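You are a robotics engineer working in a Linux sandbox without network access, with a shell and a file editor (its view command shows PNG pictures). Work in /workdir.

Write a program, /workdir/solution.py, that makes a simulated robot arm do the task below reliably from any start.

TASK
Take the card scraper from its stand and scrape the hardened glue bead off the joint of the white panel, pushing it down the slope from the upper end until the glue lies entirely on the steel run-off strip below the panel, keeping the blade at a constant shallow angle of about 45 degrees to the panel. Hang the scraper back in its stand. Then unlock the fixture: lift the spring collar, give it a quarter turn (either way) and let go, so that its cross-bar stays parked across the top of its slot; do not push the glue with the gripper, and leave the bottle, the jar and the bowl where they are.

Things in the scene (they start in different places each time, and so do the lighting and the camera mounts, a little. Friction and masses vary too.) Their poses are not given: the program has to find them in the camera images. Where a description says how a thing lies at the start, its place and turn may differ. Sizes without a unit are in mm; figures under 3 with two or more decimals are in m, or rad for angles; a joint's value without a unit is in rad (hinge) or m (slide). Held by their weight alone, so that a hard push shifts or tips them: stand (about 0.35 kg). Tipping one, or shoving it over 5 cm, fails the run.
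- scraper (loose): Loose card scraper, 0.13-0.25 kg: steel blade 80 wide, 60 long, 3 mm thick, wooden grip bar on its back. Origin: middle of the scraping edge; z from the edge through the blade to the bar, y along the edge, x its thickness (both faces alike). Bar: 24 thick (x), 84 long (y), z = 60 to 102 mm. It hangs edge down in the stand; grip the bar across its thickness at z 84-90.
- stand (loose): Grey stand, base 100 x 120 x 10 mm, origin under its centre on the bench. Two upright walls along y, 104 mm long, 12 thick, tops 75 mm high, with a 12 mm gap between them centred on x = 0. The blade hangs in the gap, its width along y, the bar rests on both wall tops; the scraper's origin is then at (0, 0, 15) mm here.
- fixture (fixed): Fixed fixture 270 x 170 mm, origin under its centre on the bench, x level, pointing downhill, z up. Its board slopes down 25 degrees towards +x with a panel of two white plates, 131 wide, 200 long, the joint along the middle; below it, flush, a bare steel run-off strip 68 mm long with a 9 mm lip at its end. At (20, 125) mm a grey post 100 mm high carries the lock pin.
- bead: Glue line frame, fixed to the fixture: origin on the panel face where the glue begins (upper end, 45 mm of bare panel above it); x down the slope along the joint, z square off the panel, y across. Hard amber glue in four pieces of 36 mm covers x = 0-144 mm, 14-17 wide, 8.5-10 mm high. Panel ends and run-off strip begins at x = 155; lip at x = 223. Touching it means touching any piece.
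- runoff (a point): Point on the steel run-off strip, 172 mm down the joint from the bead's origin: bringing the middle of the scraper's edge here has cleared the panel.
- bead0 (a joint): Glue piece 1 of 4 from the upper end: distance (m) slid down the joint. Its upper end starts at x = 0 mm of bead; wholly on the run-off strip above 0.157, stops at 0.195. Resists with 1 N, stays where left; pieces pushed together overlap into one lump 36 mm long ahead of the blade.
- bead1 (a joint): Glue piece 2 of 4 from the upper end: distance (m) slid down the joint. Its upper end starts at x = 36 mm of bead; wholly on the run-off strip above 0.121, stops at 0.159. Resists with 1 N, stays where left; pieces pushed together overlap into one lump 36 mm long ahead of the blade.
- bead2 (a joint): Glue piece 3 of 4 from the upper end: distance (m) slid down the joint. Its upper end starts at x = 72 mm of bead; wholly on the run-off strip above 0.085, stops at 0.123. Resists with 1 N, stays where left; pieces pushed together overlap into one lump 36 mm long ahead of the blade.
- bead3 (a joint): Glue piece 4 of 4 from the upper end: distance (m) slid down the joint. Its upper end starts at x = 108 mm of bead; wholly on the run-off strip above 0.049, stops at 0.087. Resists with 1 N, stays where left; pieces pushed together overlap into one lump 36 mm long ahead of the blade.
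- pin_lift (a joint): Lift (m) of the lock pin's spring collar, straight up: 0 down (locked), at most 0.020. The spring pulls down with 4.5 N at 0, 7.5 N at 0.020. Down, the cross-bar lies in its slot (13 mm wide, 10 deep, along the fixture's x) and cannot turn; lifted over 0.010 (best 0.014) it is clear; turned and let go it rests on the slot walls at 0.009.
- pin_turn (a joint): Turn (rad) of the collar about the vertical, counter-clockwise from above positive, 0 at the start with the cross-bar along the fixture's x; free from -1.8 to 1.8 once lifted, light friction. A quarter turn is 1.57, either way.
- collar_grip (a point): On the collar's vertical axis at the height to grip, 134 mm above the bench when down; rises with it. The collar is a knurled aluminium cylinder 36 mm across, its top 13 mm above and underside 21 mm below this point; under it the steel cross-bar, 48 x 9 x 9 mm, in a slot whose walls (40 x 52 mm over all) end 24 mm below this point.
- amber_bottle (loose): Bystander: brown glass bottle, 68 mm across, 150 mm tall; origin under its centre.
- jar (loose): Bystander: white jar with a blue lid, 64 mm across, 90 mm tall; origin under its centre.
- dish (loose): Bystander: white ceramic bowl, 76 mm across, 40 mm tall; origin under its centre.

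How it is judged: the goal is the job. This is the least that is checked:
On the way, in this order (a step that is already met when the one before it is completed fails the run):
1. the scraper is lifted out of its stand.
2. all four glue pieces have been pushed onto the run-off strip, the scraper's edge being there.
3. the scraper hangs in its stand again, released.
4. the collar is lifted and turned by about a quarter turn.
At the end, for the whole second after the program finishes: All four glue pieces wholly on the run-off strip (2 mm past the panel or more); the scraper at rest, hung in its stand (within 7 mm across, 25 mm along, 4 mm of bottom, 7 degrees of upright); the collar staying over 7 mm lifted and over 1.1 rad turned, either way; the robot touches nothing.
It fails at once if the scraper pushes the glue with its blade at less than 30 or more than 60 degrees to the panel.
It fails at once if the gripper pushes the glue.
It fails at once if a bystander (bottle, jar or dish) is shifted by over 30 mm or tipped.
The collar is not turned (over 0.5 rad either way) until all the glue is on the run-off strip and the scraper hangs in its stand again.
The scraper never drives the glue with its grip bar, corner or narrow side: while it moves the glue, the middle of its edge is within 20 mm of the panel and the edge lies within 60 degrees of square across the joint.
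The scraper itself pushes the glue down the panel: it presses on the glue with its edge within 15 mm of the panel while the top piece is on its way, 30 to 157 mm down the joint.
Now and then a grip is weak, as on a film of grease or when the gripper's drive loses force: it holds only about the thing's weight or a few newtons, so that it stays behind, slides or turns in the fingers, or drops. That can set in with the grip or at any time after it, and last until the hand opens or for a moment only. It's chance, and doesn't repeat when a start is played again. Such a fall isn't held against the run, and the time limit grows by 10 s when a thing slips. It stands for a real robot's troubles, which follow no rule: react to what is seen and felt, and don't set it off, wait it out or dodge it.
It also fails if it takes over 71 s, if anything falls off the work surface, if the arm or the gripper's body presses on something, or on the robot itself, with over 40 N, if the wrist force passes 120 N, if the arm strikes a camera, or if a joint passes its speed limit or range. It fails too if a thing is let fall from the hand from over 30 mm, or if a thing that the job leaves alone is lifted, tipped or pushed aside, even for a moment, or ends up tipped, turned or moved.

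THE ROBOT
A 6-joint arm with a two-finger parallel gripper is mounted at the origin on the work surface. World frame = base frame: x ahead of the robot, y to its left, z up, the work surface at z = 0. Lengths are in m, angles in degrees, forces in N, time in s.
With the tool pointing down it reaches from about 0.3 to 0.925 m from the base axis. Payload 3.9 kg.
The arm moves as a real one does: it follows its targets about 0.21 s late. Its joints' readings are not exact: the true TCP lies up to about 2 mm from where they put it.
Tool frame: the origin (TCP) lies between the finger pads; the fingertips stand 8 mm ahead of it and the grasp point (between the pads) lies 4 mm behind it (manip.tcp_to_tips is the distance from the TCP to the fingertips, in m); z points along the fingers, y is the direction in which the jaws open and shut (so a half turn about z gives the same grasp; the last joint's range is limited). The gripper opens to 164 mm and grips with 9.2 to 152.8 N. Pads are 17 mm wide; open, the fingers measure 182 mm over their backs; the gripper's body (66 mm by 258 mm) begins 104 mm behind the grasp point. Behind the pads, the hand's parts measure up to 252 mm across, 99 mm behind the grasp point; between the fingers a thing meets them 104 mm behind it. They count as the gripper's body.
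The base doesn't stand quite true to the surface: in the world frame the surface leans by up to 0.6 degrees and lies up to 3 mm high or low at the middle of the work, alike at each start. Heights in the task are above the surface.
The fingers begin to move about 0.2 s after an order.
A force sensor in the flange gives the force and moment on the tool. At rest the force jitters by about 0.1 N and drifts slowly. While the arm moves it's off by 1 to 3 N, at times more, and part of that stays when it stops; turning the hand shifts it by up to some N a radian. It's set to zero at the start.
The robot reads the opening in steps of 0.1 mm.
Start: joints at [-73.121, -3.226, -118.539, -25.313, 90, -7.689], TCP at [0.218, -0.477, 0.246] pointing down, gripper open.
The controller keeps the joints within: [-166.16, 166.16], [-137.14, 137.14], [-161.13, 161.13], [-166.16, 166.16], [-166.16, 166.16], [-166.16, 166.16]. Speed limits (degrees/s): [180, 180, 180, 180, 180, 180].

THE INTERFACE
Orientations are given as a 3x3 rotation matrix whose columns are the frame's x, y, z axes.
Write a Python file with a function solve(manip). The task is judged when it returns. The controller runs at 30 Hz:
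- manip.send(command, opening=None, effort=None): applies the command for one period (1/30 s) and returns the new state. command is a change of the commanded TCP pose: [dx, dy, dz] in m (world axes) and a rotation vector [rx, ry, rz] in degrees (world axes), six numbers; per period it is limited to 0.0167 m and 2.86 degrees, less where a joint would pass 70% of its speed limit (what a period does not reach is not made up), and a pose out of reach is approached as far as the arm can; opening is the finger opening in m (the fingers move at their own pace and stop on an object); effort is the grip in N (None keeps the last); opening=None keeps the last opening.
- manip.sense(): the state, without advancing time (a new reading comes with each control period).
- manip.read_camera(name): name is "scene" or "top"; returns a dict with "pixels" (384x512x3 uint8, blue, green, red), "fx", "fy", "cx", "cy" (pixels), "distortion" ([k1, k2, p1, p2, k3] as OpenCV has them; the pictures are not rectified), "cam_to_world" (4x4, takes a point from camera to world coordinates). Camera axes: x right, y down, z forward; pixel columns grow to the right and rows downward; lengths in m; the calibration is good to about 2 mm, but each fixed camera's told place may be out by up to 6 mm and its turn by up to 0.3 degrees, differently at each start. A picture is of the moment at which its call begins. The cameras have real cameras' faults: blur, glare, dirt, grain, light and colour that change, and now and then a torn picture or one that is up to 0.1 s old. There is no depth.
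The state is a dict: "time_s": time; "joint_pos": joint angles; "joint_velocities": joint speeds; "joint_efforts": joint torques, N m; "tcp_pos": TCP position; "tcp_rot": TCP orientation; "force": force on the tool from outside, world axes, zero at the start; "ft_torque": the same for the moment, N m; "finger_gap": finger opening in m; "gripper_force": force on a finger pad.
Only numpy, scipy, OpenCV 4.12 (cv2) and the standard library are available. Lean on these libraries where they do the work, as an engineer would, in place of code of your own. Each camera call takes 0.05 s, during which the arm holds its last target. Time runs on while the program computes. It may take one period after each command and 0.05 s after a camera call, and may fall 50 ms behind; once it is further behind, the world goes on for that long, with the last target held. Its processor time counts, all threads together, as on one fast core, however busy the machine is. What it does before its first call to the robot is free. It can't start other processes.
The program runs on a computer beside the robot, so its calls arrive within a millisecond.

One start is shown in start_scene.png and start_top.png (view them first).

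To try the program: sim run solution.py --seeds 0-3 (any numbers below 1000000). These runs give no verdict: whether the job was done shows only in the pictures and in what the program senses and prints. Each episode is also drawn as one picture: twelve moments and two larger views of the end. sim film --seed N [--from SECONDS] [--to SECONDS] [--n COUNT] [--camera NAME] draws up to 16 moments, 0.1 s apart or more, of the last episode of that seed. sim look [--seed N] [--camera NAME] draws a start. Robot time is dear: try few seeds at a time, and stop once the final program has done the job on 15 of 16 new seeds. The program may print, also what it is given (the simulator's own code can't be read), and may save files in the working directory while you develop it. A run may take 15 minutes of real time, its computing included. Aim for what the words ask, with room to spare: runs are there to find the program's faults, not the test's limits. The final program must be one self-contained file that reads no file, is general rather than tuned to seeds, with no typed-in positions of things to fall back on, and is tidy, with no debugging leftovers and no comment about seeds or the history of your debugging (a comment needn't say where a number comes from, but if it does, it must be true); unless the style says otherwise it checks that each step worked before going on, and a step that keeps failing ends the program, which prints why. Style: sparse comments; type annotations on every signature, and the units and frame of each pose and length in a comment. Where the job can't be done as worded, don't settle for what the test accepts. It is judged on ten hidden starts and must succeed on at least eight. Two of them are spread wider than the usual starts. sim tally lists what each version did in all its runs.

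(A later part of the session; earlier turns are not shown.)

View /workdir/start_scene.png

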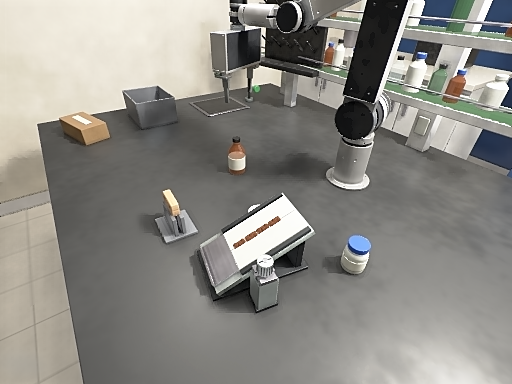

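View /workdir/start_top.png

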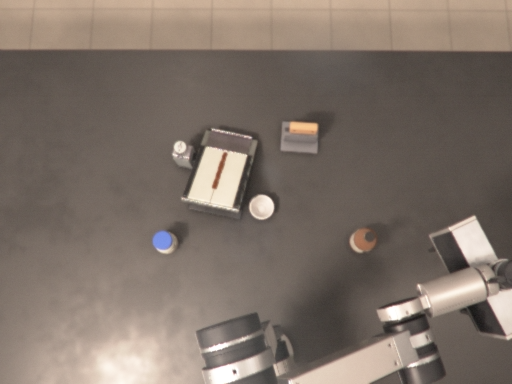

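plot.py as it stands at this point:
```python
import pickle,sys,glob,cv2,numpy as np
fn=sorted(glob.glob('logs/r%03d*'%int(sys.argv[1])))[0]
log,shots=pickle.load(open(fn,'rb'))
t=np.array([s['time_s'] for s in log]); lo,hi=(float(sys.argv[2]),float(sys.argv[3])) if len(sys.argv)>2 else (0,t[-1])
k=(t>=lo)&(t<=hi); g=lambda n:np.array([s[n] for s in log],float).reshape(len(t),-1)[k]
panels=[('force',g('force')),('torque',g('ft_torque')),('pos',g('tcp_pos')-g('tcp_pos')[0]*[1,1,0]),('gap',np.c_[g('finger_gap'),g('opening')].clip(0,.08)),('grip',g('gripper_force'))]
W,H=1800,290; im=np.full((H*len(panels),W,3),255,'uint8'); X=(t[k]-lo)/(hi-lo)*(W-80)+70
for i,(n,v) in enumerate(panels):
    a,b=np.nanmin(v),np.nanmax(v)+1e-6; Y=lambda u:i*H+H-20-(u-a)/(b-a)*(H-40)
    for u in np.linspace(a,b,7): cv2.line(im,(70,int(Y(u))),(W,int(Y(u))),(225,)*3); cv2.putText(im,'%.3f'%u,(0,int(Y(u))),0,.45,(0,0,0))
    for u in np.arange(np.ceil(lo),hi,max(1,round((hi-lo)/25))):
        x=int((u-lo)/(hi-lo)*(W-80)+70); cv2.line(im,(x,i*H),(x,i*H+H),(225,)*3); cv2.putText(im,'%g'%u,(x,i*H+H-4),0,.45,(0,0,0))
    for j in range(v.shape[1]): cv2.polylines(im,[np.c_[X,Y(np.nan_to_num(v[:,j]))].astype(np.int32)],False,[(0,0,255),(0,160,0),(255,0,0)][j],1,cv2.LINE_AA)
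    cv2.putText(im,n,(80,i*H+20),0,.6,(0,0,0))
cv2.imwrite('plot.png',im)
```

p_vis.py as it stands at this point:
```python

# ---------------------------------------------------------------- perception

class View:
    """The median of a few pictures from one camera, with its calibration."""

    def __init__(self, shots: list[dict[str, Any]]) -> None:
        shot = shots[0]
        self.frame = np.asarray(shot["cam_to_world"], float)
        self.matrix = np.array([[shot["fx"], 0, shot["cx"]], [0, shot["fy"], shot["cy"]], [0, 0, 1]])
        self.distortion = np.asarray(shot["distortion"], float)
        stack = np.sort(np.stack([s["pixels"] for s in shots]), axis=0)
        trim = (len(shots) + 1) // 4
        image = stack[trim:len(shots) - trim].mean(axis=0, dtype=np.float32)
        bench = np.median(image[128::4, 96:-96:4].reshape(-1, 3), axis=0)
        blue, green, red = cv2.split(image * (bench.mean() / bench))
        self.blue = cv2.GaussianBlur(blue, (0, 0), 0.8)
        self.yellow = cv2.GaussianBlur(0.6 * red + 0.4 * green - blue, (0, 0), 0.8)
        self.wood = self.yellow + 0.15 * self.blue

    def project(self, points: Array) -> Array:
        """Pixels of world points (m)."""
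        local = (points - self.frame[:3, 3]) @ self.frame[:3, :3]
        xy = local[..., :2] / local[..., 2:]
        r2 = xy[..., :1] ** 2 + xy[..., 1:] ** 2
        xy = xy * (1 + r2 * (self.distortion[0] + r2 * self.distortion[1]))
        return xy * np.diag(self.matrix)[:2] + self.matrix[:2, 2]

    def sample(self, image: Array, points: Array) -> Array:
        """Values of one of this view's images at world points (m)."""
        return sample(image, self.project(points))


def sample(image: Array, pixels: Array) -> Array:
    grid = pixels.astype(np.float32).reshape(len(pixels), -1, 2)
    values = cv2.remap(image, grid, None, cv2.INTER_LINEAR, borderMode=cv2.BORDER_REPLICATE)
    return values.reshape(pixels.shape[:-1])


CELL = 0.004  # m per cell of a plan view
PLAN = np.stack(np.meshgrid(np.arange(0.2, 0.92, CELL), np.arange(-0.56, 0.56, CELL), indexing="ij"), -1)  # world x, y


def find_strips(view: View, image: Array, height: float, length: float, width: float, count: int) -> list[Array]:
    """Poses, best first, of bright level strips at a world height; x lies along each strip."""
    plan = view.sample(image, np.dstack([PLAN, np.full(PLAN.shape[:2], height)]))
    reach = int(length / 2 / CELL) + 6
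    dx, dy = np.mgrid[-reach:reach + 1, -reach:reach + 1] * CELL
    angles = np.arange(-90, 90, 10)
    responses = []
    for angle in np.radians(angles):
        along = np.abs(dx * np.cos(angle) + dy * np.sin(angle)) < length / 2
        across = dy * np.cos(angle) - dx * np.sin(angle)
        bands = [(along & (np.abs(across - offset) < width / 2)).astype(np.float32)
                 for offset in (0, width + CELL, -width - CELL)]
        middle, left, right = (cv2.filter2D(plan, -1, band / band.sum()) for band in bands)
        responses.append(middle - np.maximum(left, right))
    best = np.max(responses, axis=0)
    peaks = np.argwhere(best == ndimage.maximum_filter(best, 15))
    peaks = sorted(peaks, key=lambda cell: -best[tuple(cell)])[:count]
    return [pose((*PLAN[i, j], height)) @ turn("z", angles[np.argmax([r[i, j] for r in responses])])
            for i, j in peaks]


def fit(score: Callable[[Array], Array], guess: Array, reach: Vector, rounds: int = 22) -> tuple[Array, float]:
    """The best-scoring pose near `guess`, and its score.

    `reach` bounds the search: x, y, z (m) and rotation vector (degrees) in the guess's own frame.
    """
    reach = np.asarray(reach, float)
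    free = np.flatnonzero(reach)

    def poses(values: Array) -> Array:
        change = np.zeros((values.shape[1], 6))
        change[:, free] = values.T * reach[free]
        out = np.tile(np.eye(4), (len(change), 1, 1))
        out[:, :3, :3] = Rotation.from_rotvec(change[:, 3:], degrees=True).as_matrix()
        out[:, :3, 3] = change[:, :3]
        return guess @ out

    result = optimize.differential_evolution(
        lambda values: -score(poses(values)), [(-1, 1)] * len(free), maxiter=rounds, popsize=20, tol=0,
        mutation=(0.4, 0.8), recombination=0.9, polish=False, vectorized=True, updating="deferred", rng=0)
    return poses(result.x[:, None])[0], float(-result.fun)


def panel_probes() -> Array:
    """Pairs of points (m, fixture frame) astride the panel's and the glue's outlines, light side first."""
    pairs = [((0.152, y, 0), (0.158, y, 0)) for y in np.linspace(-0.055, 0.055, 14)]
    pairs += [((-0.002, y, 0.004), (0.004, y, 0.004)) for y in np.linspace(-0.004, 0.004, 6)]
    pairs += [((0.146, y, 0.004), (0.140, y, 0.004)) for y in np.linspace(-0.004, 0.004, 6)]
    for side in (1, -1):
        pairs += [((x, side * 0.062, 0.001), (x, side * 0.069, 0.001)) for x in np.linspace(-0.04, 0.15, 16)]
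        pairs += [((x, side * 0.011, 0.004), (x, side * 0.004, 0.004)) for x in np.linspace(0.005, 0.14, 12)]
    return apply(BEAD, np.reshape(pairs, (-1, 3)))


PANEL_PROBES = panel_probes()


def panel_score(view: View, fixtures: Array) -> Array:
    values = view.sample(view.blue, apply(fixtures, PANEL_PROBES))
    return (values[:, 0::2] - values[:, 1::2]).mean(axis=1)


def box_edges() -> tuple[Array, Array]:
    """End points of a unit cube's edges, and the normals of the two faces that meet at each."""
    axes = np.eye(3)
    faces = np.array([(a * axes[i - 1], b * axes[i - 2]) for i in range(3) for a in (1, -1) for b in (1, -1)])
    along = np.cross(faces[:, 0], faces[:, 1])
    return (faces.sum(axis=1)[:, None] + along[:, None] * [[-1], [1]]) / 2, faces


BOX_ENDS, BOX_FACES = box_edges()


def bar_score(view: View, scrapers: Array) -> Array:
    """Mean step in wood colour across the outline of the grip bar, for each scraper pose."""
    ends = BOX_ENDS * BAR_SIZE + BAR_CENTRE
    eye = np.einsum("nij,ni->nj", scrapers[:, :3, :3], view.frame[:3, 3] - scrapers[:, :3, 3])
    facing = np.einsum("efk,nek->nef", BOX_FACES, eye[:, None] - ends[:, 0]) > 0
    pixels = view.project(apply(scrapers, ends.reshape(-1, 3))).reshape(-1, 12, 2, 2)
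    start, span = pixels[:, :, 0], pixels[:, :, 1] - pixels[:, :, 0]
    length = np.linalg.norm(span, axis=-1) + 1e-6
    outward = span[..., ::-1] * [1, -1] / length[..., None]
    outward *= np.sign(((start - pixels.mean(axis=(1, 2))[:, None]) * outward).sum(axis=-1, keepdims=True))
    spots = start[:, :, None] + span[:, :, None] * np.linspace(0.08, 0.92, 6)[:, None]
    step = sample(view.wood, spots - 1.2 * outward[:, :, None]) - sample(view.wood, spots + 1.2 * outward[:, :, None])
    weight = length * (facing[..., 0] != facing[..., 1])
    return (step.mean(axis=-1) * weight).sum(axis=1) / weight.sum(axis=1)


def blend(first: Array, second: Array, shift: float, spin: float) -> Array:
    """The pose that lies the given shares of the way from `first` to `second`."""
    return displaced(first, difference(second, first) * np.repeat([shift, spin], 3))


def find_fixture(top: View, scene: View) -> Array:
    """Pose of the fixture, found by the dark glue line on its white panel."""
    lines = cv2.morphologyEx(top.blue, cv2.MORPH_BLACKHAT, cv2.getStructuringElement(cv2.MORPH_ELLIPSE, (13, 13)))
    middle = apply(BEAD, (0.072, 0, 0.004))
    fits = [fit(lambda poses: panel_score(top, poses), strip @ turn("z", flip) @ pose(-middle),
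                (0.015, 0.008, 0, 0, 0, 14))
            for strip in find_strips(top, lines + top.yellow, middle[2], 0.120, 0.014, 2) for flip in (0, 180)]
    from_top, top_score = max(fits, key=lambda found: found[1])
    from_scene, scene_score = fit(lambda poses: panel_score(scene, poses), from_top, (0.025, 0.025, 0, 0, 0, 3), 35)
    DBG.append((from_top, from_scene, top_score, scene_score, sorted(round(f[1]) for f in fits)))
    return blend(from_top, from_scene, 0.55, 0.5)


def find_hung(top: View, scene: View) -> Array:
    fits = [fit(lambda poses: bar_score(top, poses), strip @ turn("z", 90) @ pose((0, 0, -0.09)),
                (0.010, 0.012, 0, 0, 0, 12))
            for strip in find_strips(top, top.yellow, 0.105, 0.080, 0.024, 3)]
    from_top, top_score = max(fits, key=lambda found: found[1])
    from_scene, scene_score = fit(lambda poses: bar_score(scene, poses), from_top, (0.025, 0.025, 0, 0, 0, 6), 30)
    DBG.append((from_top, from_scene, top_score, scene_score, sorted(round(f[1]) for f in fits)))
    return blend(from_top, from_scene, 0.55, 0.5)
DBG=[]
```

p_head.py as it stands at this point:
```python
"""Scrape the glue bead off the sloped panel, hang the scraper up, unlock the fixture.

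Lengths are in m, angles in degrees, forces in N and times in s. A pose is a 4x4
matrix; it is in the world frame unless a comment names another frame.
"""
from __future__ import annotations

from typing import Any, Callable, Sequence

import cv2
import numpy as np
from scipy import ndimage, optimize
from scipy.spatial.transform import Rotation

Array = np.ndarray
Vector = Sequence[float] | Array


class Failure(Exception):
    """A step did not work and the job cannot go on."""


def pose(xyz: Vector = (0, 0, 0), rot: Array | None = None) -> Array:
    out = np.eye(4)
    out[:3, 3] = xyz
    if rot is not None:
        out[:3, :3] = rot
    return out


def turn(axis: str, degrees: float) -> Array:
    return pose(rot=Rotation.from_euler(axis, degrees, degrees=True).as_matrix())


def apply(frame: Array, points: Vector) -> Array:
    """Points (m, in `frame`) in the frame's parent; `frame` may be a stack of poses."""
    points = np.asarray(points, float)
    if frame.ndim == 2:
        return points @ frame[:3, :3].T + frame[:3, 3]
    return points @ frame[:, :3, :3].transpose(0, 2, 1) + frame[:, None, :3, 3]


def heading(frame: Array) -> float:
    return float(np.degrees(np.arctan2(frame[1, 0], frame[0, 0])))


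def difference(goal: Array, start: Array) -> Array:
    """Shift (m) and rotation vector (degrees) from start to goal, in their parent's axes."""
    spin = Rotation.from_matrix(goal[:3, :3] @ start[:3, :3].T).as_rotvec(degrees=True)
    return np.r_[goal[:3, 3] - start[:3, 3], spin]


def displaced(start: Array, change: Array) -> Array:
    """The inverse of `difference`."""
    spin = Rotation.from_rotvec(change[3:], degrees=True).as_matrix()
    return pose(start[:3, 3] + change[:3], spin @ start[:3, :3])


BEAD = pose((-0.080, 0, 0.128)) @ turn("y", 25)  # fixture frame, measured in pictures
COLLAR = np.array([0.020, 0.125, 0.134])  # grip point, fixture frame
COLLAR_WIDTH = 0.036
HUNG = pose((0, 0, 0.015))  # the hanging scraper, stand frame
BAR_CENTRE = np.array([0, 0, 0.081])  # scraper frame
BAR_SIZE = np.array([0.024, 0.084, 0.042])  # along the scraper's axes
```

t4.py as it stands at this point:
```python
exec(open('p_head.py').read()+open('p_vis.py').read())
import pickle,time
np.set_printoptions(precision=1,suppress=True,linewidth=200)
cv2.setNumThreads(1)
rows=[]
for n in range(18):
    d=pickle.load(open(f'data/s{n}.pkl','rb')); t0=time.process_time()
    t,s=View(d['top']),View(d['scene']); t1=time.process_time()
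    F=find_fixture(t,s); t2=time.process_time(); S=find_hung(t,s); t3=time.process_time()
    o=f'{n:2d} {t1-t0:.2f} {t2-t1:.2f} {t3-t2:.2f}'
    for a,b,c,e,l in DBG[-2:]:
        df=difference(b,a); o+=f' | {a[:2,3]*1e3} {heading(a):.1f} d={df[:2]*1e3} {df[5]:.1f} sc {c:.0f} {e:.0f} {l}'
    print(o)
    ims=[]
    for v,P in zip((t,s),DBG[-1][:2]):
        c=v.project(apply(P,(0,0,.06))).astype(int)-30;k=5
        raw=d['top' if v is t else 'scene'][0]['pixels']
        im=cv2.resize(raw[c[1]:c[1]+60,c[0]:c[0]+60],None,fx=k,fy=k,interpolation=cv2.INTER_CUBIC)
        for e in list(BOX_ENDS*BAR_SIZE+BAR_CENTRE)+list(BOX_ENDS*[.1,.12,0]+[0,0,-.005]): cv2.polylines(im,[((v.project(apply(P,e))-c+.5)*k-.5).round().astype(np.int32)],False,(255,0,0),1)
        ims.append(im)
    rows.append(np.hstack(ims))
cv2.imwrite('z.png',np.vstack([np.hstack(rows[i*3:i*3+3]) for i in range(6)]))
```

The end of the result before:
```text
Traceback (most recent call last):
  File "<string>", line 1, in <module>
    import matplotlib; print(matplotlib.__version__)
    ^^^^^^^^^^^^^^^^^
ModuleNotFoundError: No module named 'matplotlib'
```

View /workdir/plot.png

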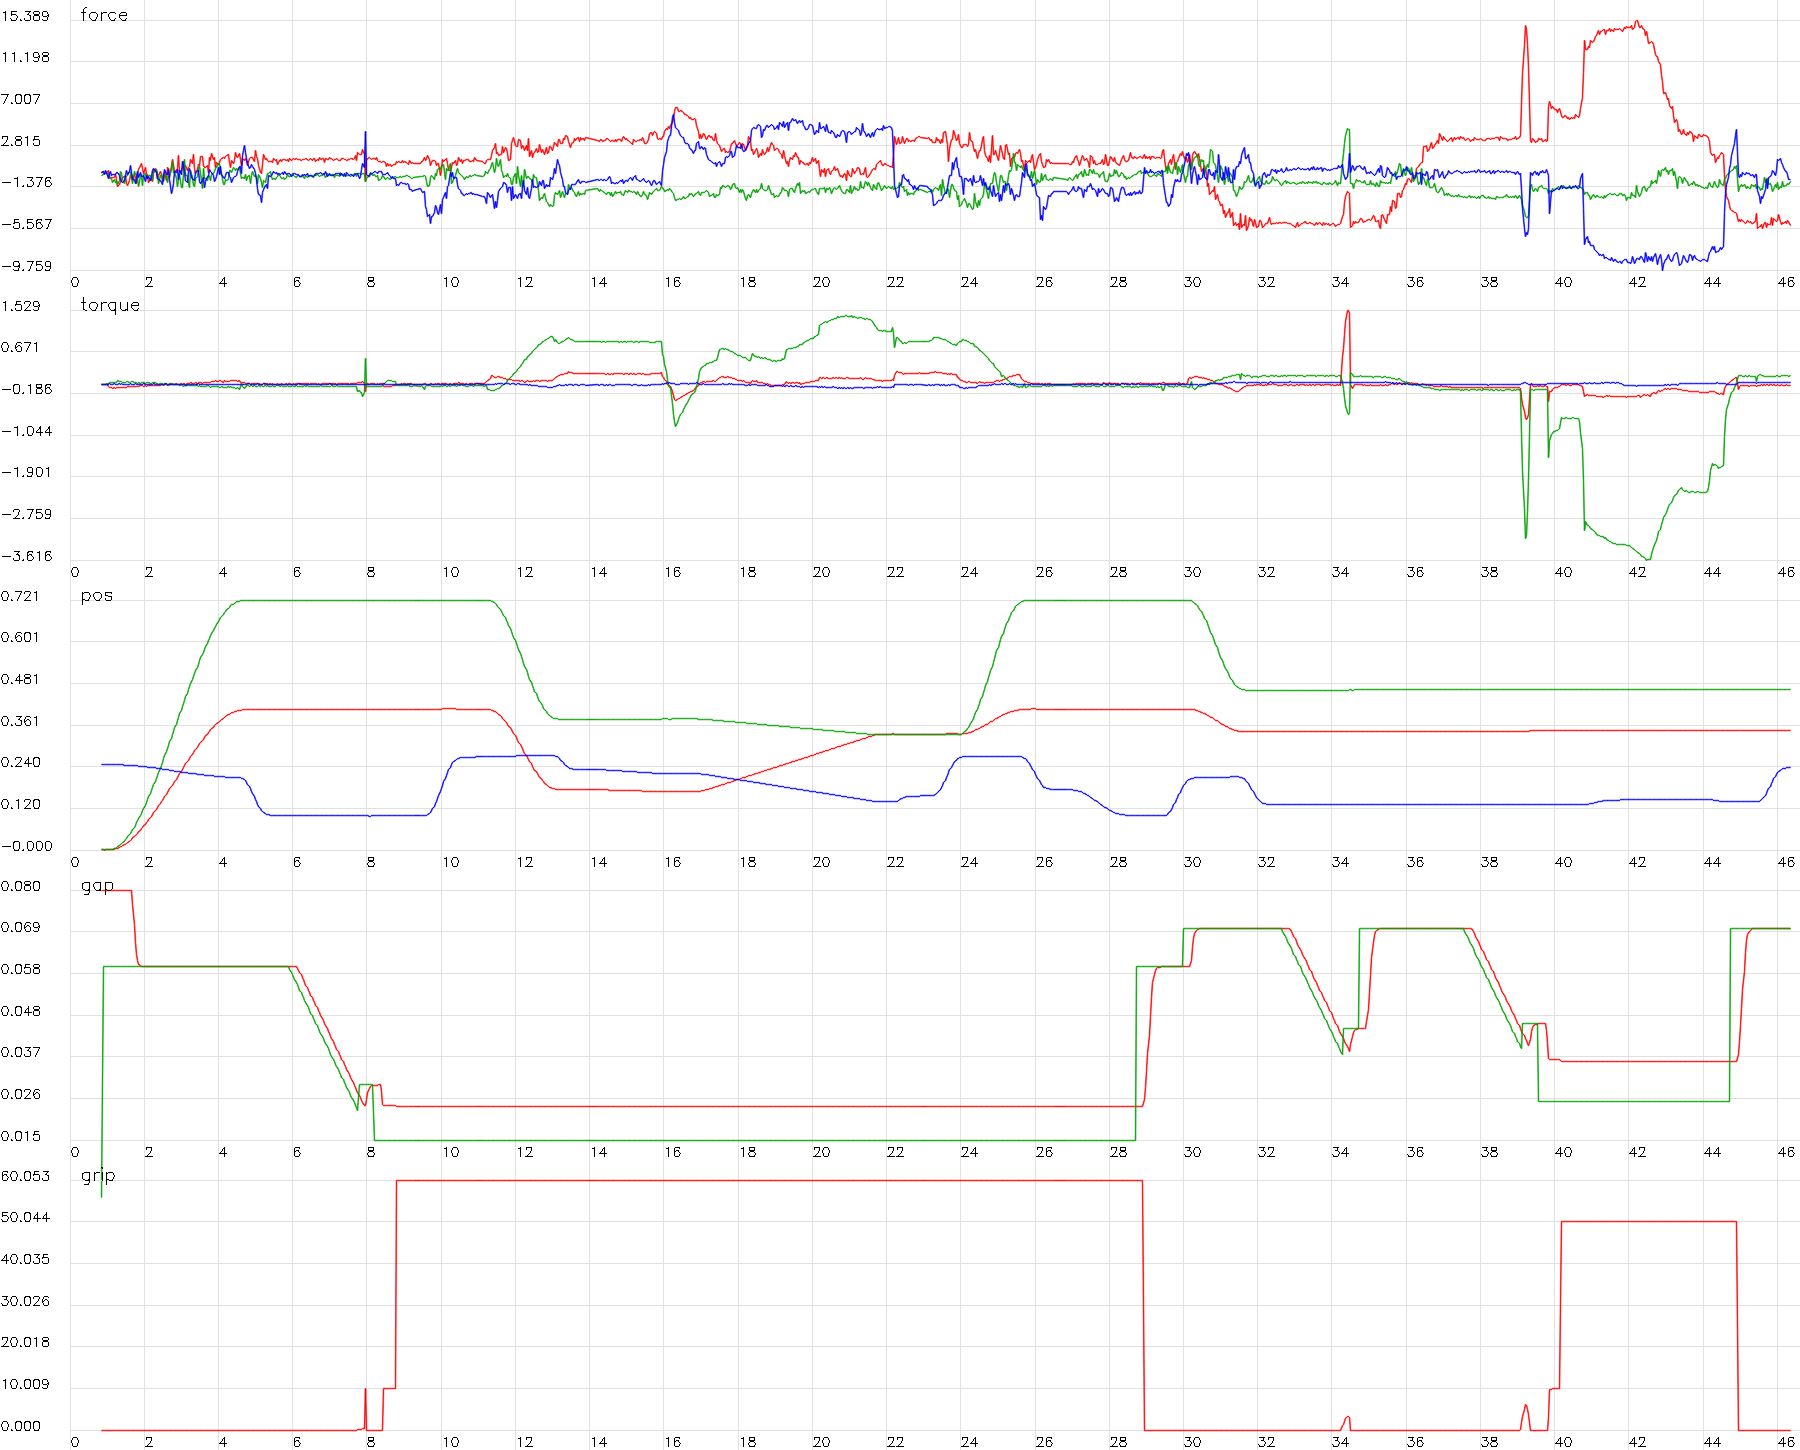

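```bash
cd /workdir; cat > shots.py <<'E'
exec(open('p_head.py').read()+open('p_vis.py').read())
import pickle,sys,glob
def groups(n):
    log,shots=pickle.load(open(sorted(glob.glob('logs/r%03d*'%n))[0],'rb')); G=[]
    for c,st,r in shots:
        if G and G[-1][0]==c and st['time_s']-G[-1][1]['time_s']<0.6: G[-1][2].append(r)
        else: G.append((c,st,[r]))
    return log,G
if __name__=='__main__':
  ims=[]
  for n in sys.argv[1:]:
    for c,st,rs in groups(int(n))[1][2:]:
        v=View(rs); p=v.project(st['tcp_pos']-[0,0,0.04]).astype(int).clip([60,60],[451,323])-60
        im=cv2.resize(np.mean([r['pixels'] for r in rs],0).astype('uint8')[p[1]:p[1]+120,p[0]:p[0]+120],None,fx=4,fy=4,interpolation=cv2.INTER_CUBIC)
        cv2.putText(im,'%s %s %.1f'%(n,c,st['time_s']),(5,20),0,.7,(0,255,255),2); ims.append(im)
  while len(ims)%4: ims.append(ims[0]*0)
  cv2.imwrite('z.png',np.vstack([np.hstack(ims[i:i+4]) for i in range(0,len(ims),4)]))
E
python3 shots.py 0; python3 plot.py 0 13 24
```

View /workdir/z.png

View /workdir/plot.png

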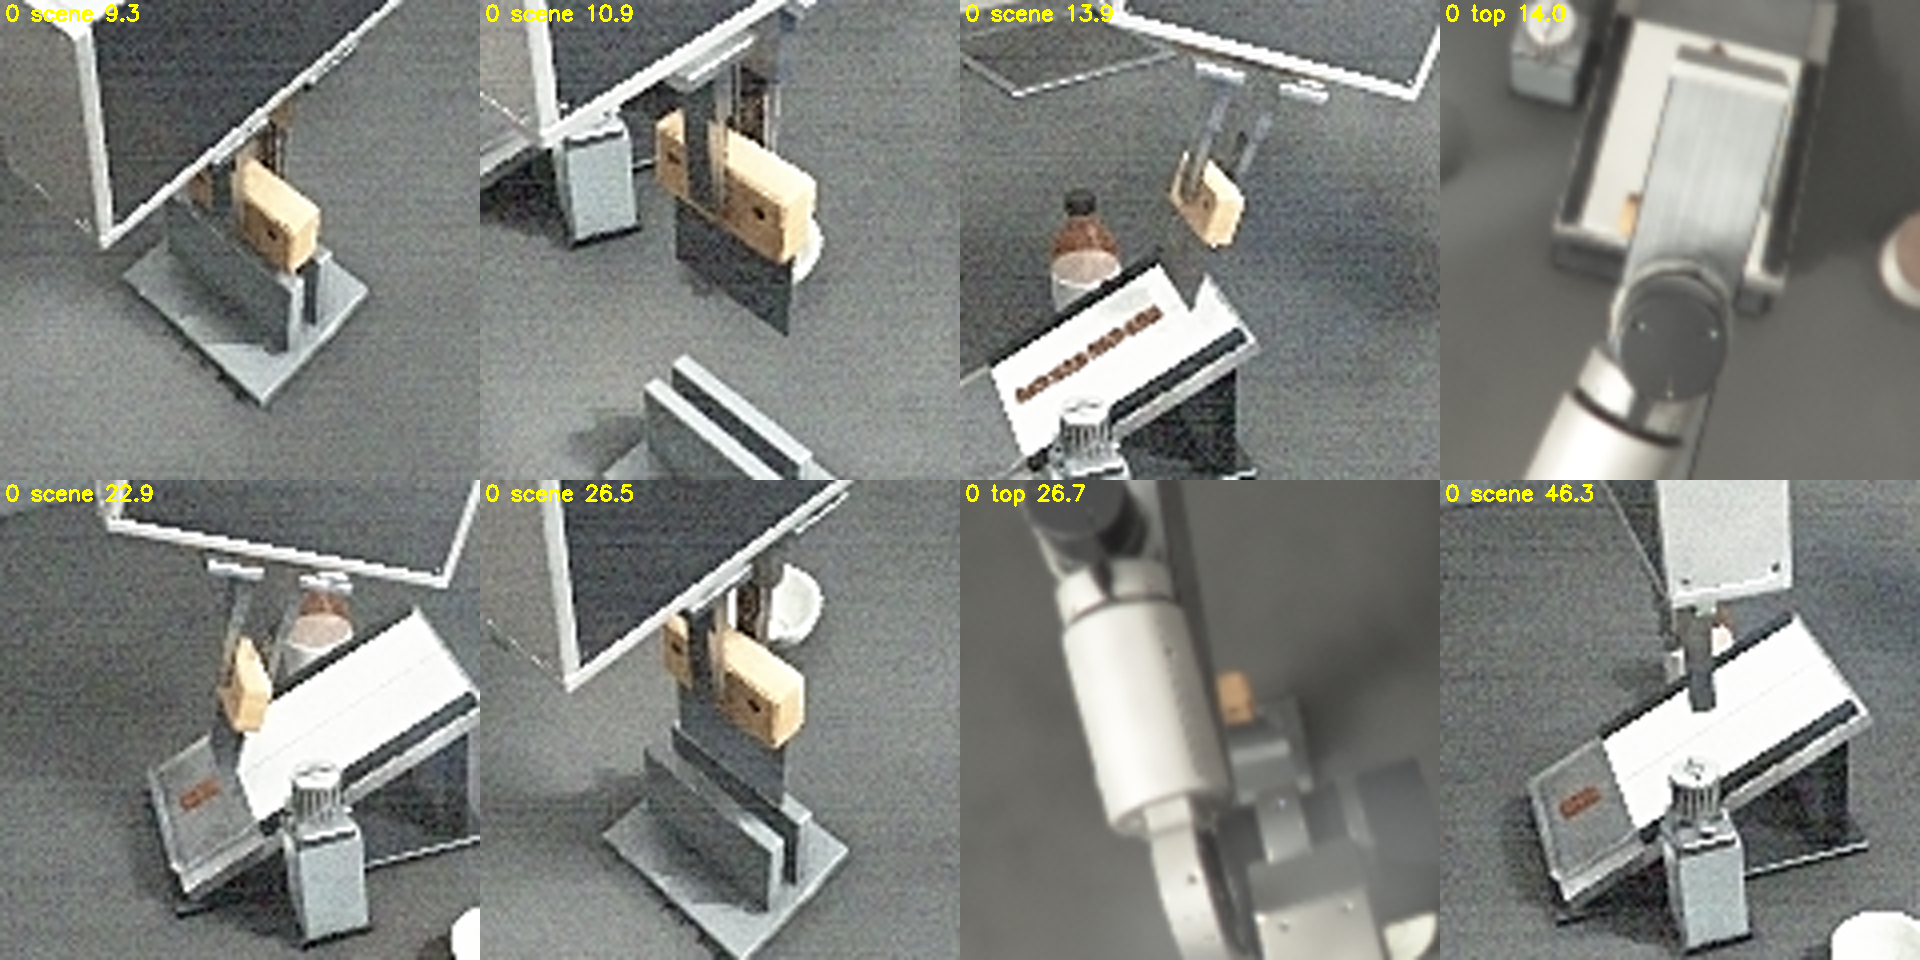

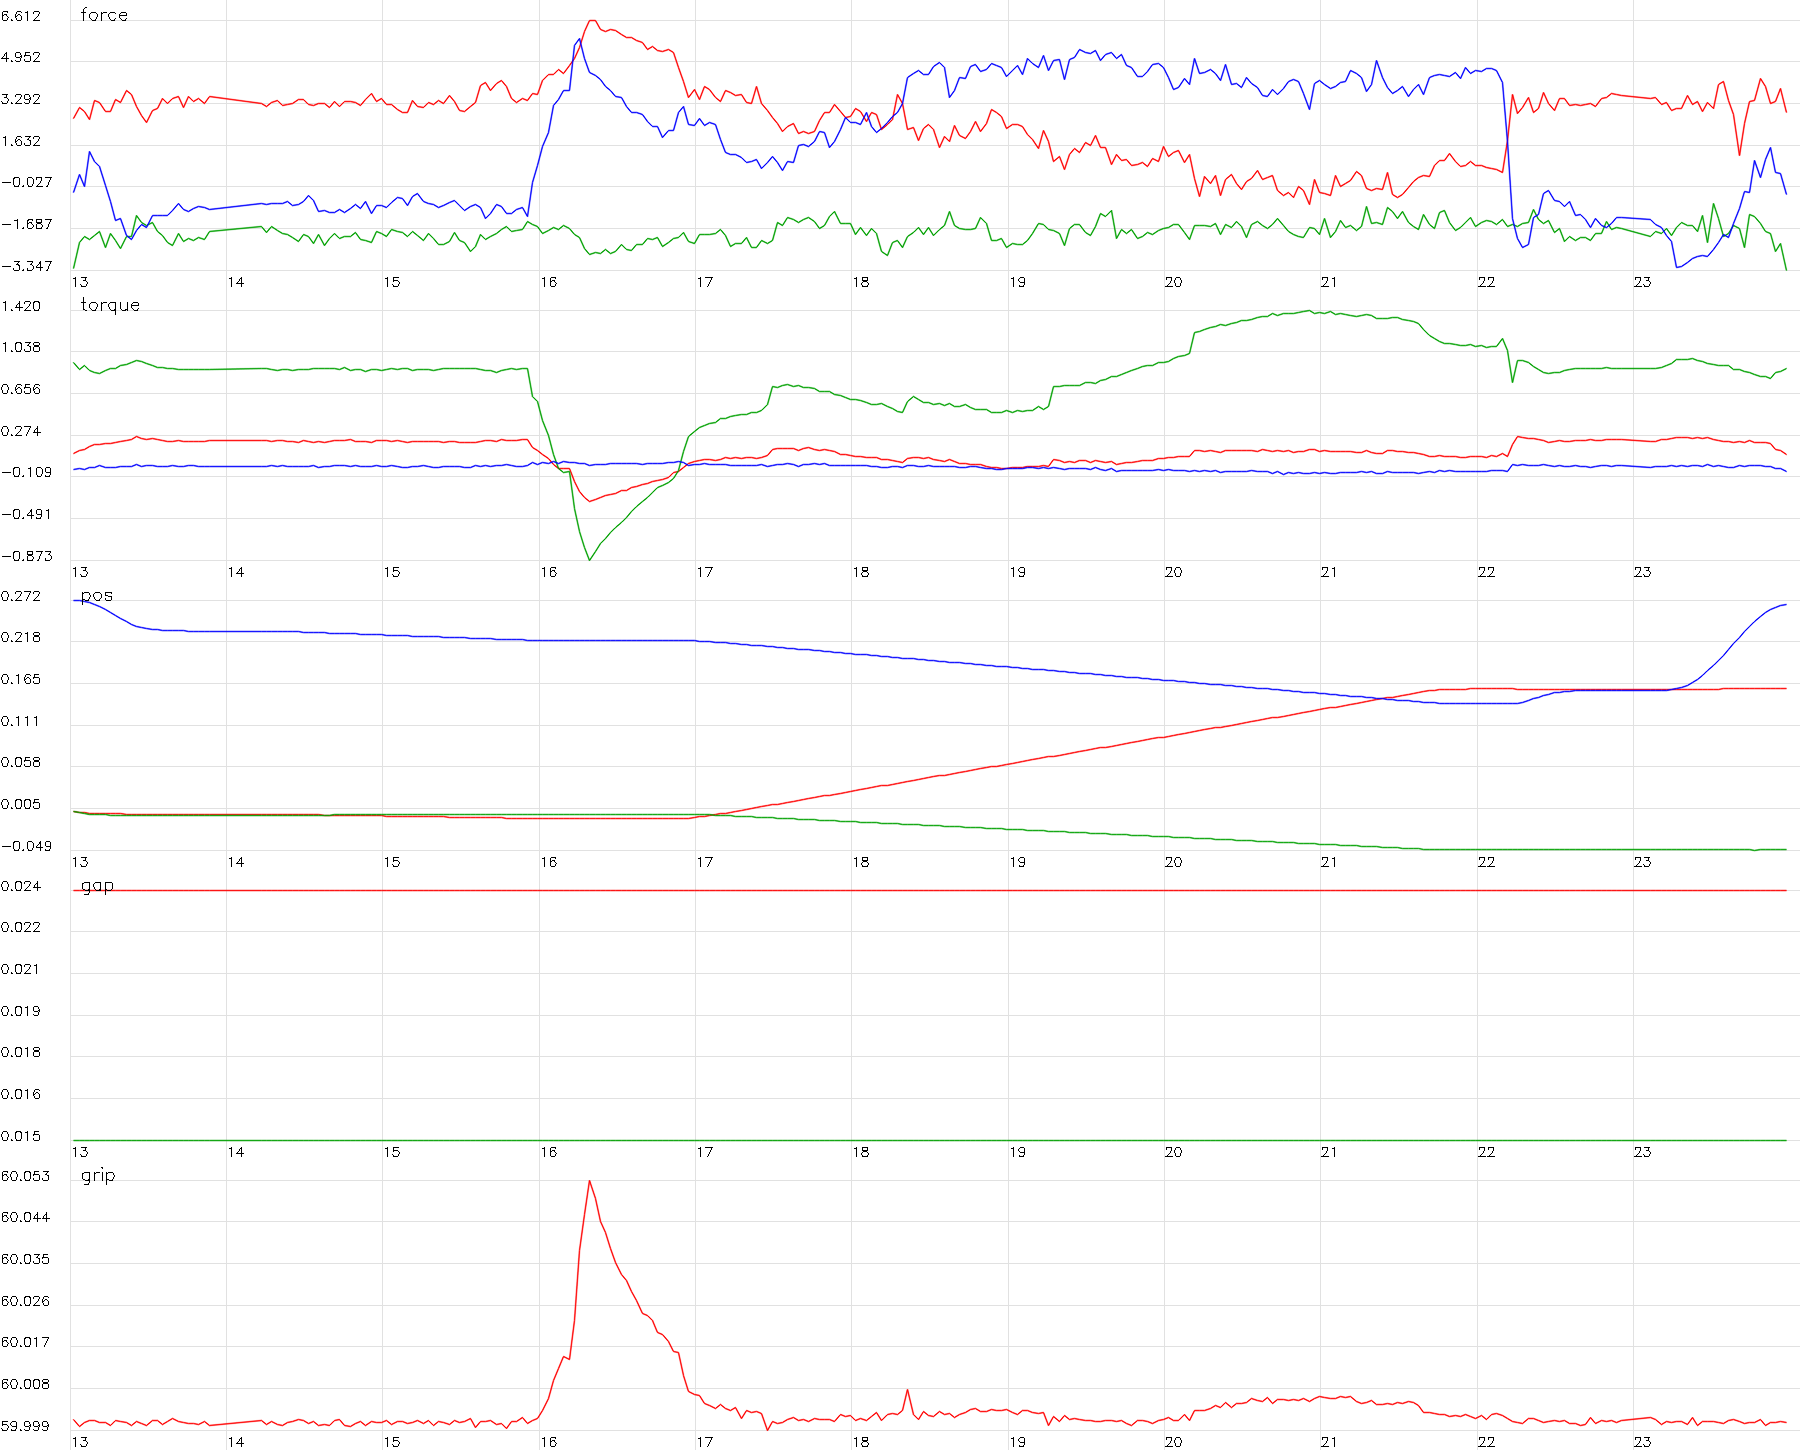

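```bash
cd /workdir; python3 - <<'E'
s=open('p_vis.py').read()
s=s[:s.index('def blend')]
s=s.replace('"""The median of a few pictures from one camera, with its calibration."""','"""The trimmed mean of a few pictures from one camera, with its calibration."""')
s+='''def base_probes() -> Array:
    """Pairs of points (m, frame of the hanging scraper) astride each side of the stand's base."""
    pairs = [[[(side * x, along * 0.055, 0.010) for x in (0.047, 0.053)] for along in np.linspace(-1, 1, 10)]
             for side in (1, -1)]
    pairs += [[[(along * 0.045, side * y, 0.010) for y in (0.057, 0.063)] for along in np.linspace(-1, 1, 10)]
              for side in (1, -1)]
    return apply(np.linalg.inv(HUNG), np.reshape(pairs, (-1, 3)))


BASE_PROBES = base_probes()


def hung_score(view: View, scrapers: Array) -> Array:
    values = view.sample(view.blue, apply(scrapers, BASE_PROBES))
    sides = (values[:, 0::2] - values[:, 1::2]).reshape(len(scrapers), 4, -1).mean(axis=2)
    return bar_score(view, scrapers) + 0.7 * np.abs(sides).mean(axis=1)


def blend(first: Array, second: Array, shift: float, spin: float) -> Array:
    """The pose that lies the given shares of the way from `first` to `second`."""
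    return displaced(first, difference(second, first) * np.repeat([shift, spin], 3))


def find_fixture(top: View, scene: View) -> tuple[Array, Array]:
    """The fixture's pose as each camera sees it, found by the dark glue line on its white panel."""
    lines = cv2.morphologyEx(top.blue, cv2.MORPH_BLACKHAT, cv2.getStructuringElement(cv2.MORPH_ELLIPSE, (13, 13)))
    middle = apply(BEAD, (0.072, 0, 0.004))
    fits = [fit(partial(panel_score, top), strip @ turn("z", flip) @ pose(-middle), (0.015, 0.008, 0, 0, 0, 14))
            for strip in find_strips(top, lines + top.yellow, middle[2], 0.120, 0.014, 2) for flip in (0, 180)]
    from_top, top_score = max(fits, key=lambda found: found[1])
    from_scene, scene_score = fit(partial(panel_score, scene), from_top, (0.03, 0.03, 0, 0, 0, 3), 45)
    if min(top_score, scene_score) < 20:
        raise Failure("cannot see the fixture")
    return from_top, from_scene


def find_hung(top: View, scene: View, shift: Array) -> tuple[Array, Array]:
    """The hanging scraper's pose as each camera sees it; `shift` (m, world) is their expected disagreement."""
    fits = [fit(partial(bar_score, top), strip @ turn("z", 90) @ pose((0, 0, -0.09)), (0.010, 0.012, 0, 0, 0, 12))
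            for strip in find_strips(top, top.yellow, 0.105, 0.080, 0.024, 3)]
    bar, score = max(fits, key=lambda found: found[1])
    if score < 9:
        raise Failure("cannot see the scraper")
    if bar[0, 0] < 0:
        bar = bar @ turn("z", 180)
    from_top = fit(partial(hung_score, top), bar, (0.003, 0.003, 0, 0, 0, 5))[0]
    from_scene = fit(partial(hung_score, scene), pose(shift) @ from_top, (0.012, 0.012, 0, 0, 0, 4), 30)[0]
    return from_top, from_scene


def glue_profile(view: View, fixture: Array) -> Array:
    """How much yellower (row 0) and darker (row 1) the joint is than the panel beside it, every 2 mm down it."""
    grid = np.stack(np.meshgrid(np.arange(0.004, 0.151, 0.002), (-0.02, -0.003, 0, 0.003, 0.02), 0.004), -1)
    points = apply(fixture @ BEAD, grid[:, :, 0])
    rows = [view.sample(image, points) for image in (view.yellow, -view.blue)]
    contrast = [row[1:4].mean(axis=0) - np.maximum(row[0], row[4]) for row in rows]
    return ndimage.uniform_filter1d(contrast, 5, axis=1)
'''
open('p_vis.py','w').write(s)
h=open('p_head.py').read().replace('from typing','from collections import deque\nfrom functools import partial\nfrom typing')
open('p_head.py','w').write(h)
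E
cat > t4.py <<'E'
exec(open('p_head.py').read()+open('p_vis.py').read())
import pickle,time
np.set_printoptions(precision=1,suppress=True,linewidth=200)
for n in range(18):
    d=pickle.load(open(f'data/s{n}.pkl','rb'))
    t,s=View(d['top']),View(d['scene'])
    F=find_fixture(t,s); S=find_hung(t,s,F[1][:3,3]-F[0][:3,3]); o=f'{n:2d}'
    for a,b in (F,S):
        df=difference(b,a); o+=f' | {a[:2,3]*1e3} {heading(a):.1f} d={df[:2]*1e3} {df[5]:.1f}'
    g=glue_profile(s,F[1]); print(o,np.median(g,1),g[:,2:66].min(1),g[:,-1])
E
python3 t4.py
```

```text
 0 | [572.9 281.6] 14.3 d=[ 7.4 -8.6] 0.0 | [503.5 -26.1] -3.7 d=[11.3 -3.9] -1.0 [ 25.2 157.2] [ 19.5 138.3] [-0.1 15.5]
 1 | [ 512.8 -128. ] -15.8 d=[-11.9  -6.6] 0.9 | [627.4 244. ] 10.4 d=[-9.8 -3.6] -0.6 [ 23.6 122.3] [20.7 97. ] [1.  2.4]
 2 | [ 589.8 -157.9] -13.2 d=[-8. 11.] 0.2 | [508.9 280.8] -20.6 d=[-6.  6.] -0.5 [ 23.5 154. ] [ 19.3 123.2] [0.7 5.1]
 3 | [575.1 271.2] 2.6 d=[-0.4  6.3] 0.1 | [ 620.2 -218.8] -15.5 d=[ 2.6 12.3] -0.1 [53.4 95.1] [42.7 74.5] [2.3 4.1]
 4 | [ 595.1 -205.6] -13.7 d=[ 3.8 -1.9] 0.9 | [531.5 103.6] -15.2 d=[3.4 0.7] 0.3 [  9.5 114.6] [ 7.2 96.4] [0.3 5.2]
 5 | [517.   97.8] -7.4 d=[ 0.9 -2. ] 0.9 | [ 652.3 -276.8] -21.1 d=[7.4 1.5] 1.2 [ 36.  145.8] [ 26.1 103.4] [1.6 5.3]
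 6 | [570.7 -88.6] -3.8 d=[3.6 1. ] -0.4 | [581.3 198.5] -7.3 d=[7.7 5.9] 0.1 [ 22.8 139.6] [ 20.6 116.3] [ 2.7 15.1]
 7 | [477.6 161.3] -8.9 d=[-4.1  2.8] 0.1 | [ 600.1 -157.2] 14.7 d=[-1.9  7.1] -0.8 [ 11.1 128.4] [  9.5 108.8] [ 0.9 11.4]
 8 | [ 515.3 -241.6] 9.1 d=[0.4 0.4] -0.1 | [619.4 153.1] -6.1 d=[3.8 5.8] 0.8 [ 10.  130.6] [  7.3 108.9] [2.  5.8]
 9 | [514.1  92.8] 8.5 d=[-11.5   1.2] 0.3 | [ 640.2 -184.7] 19.5 d=[-7.8  9. ] -0.6 [ 31.9 170.4] [ 27.3 147.2] [ 3.5 14. ]
10 | [ 553.  -268.9] -11.7 d=[1.3 2.6] 0.0 | [505.5 247.3] 15.5 d=[2.5 5. ] 0.1 [ 18.1 130. ] [15. 98.] [0.4 6.9]
11 | [ 511.6 -272.7] -15.0 d=[ 3.7 -3.1] 0.5 | [619.4 106.8] -16.3 d=[8.9 1.5] -0.6 [ 12.3 133.9] [ 9.  69.1] [ 1.3 10.6]
12 | [622.   93.4] -10.1 d=[-0.9 -0.6] -0.8 | [510.3 -81.7] -17.9 d=[3.  3.2] -1.9 [ 10.3 114.2] [ 7.8 98.7] [0.4 7.6]
13 | [578.9 190.2] -7.7 d=[-11.4  -2.6] -0.1 | [ 625.4 -100.5] -23.0 d=[-7.5  1.5] 0.8 [ 28.7 145.1] [ 20.1 104.9] [1.  9.7]
14 | [533.6 244.1] 11.6 d=[ 1.6 -2.3] 0.0 | [492.1 -69.9] 10.2 d=[6.2 3.5] -0.6 [ 45.5 162. ] [ 37.6 133.2] [1.3 8.3]
15 | [ 563.8 -232.4] -14.6 d=[-1.   2.7] -0.8 | [508.6 234.4] -7.0 d=[ 2.9 -1.5] -0.7 [  6.1 135.9] [  3.6 107.4] [0.3 8.5]
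16 | [598.8 114.2] -5.1 d=[ 6.2 15.1] -0.2 | [ 489.  -128.9] 15.7 d=[ 8.  26.9] -0.9 [ 13.1 139.1] [ 11.7 119.6] [ 0.6 14. ]
17 | [ 483.  -225.6] -4.3 d=[11.7 -7.6] 0.2 | [623.  138.9] 5.0 d=[13.6 -2. ] 0.2 [ 31.6 122.3] [26.2 90. ] [1.4 3.2]
```

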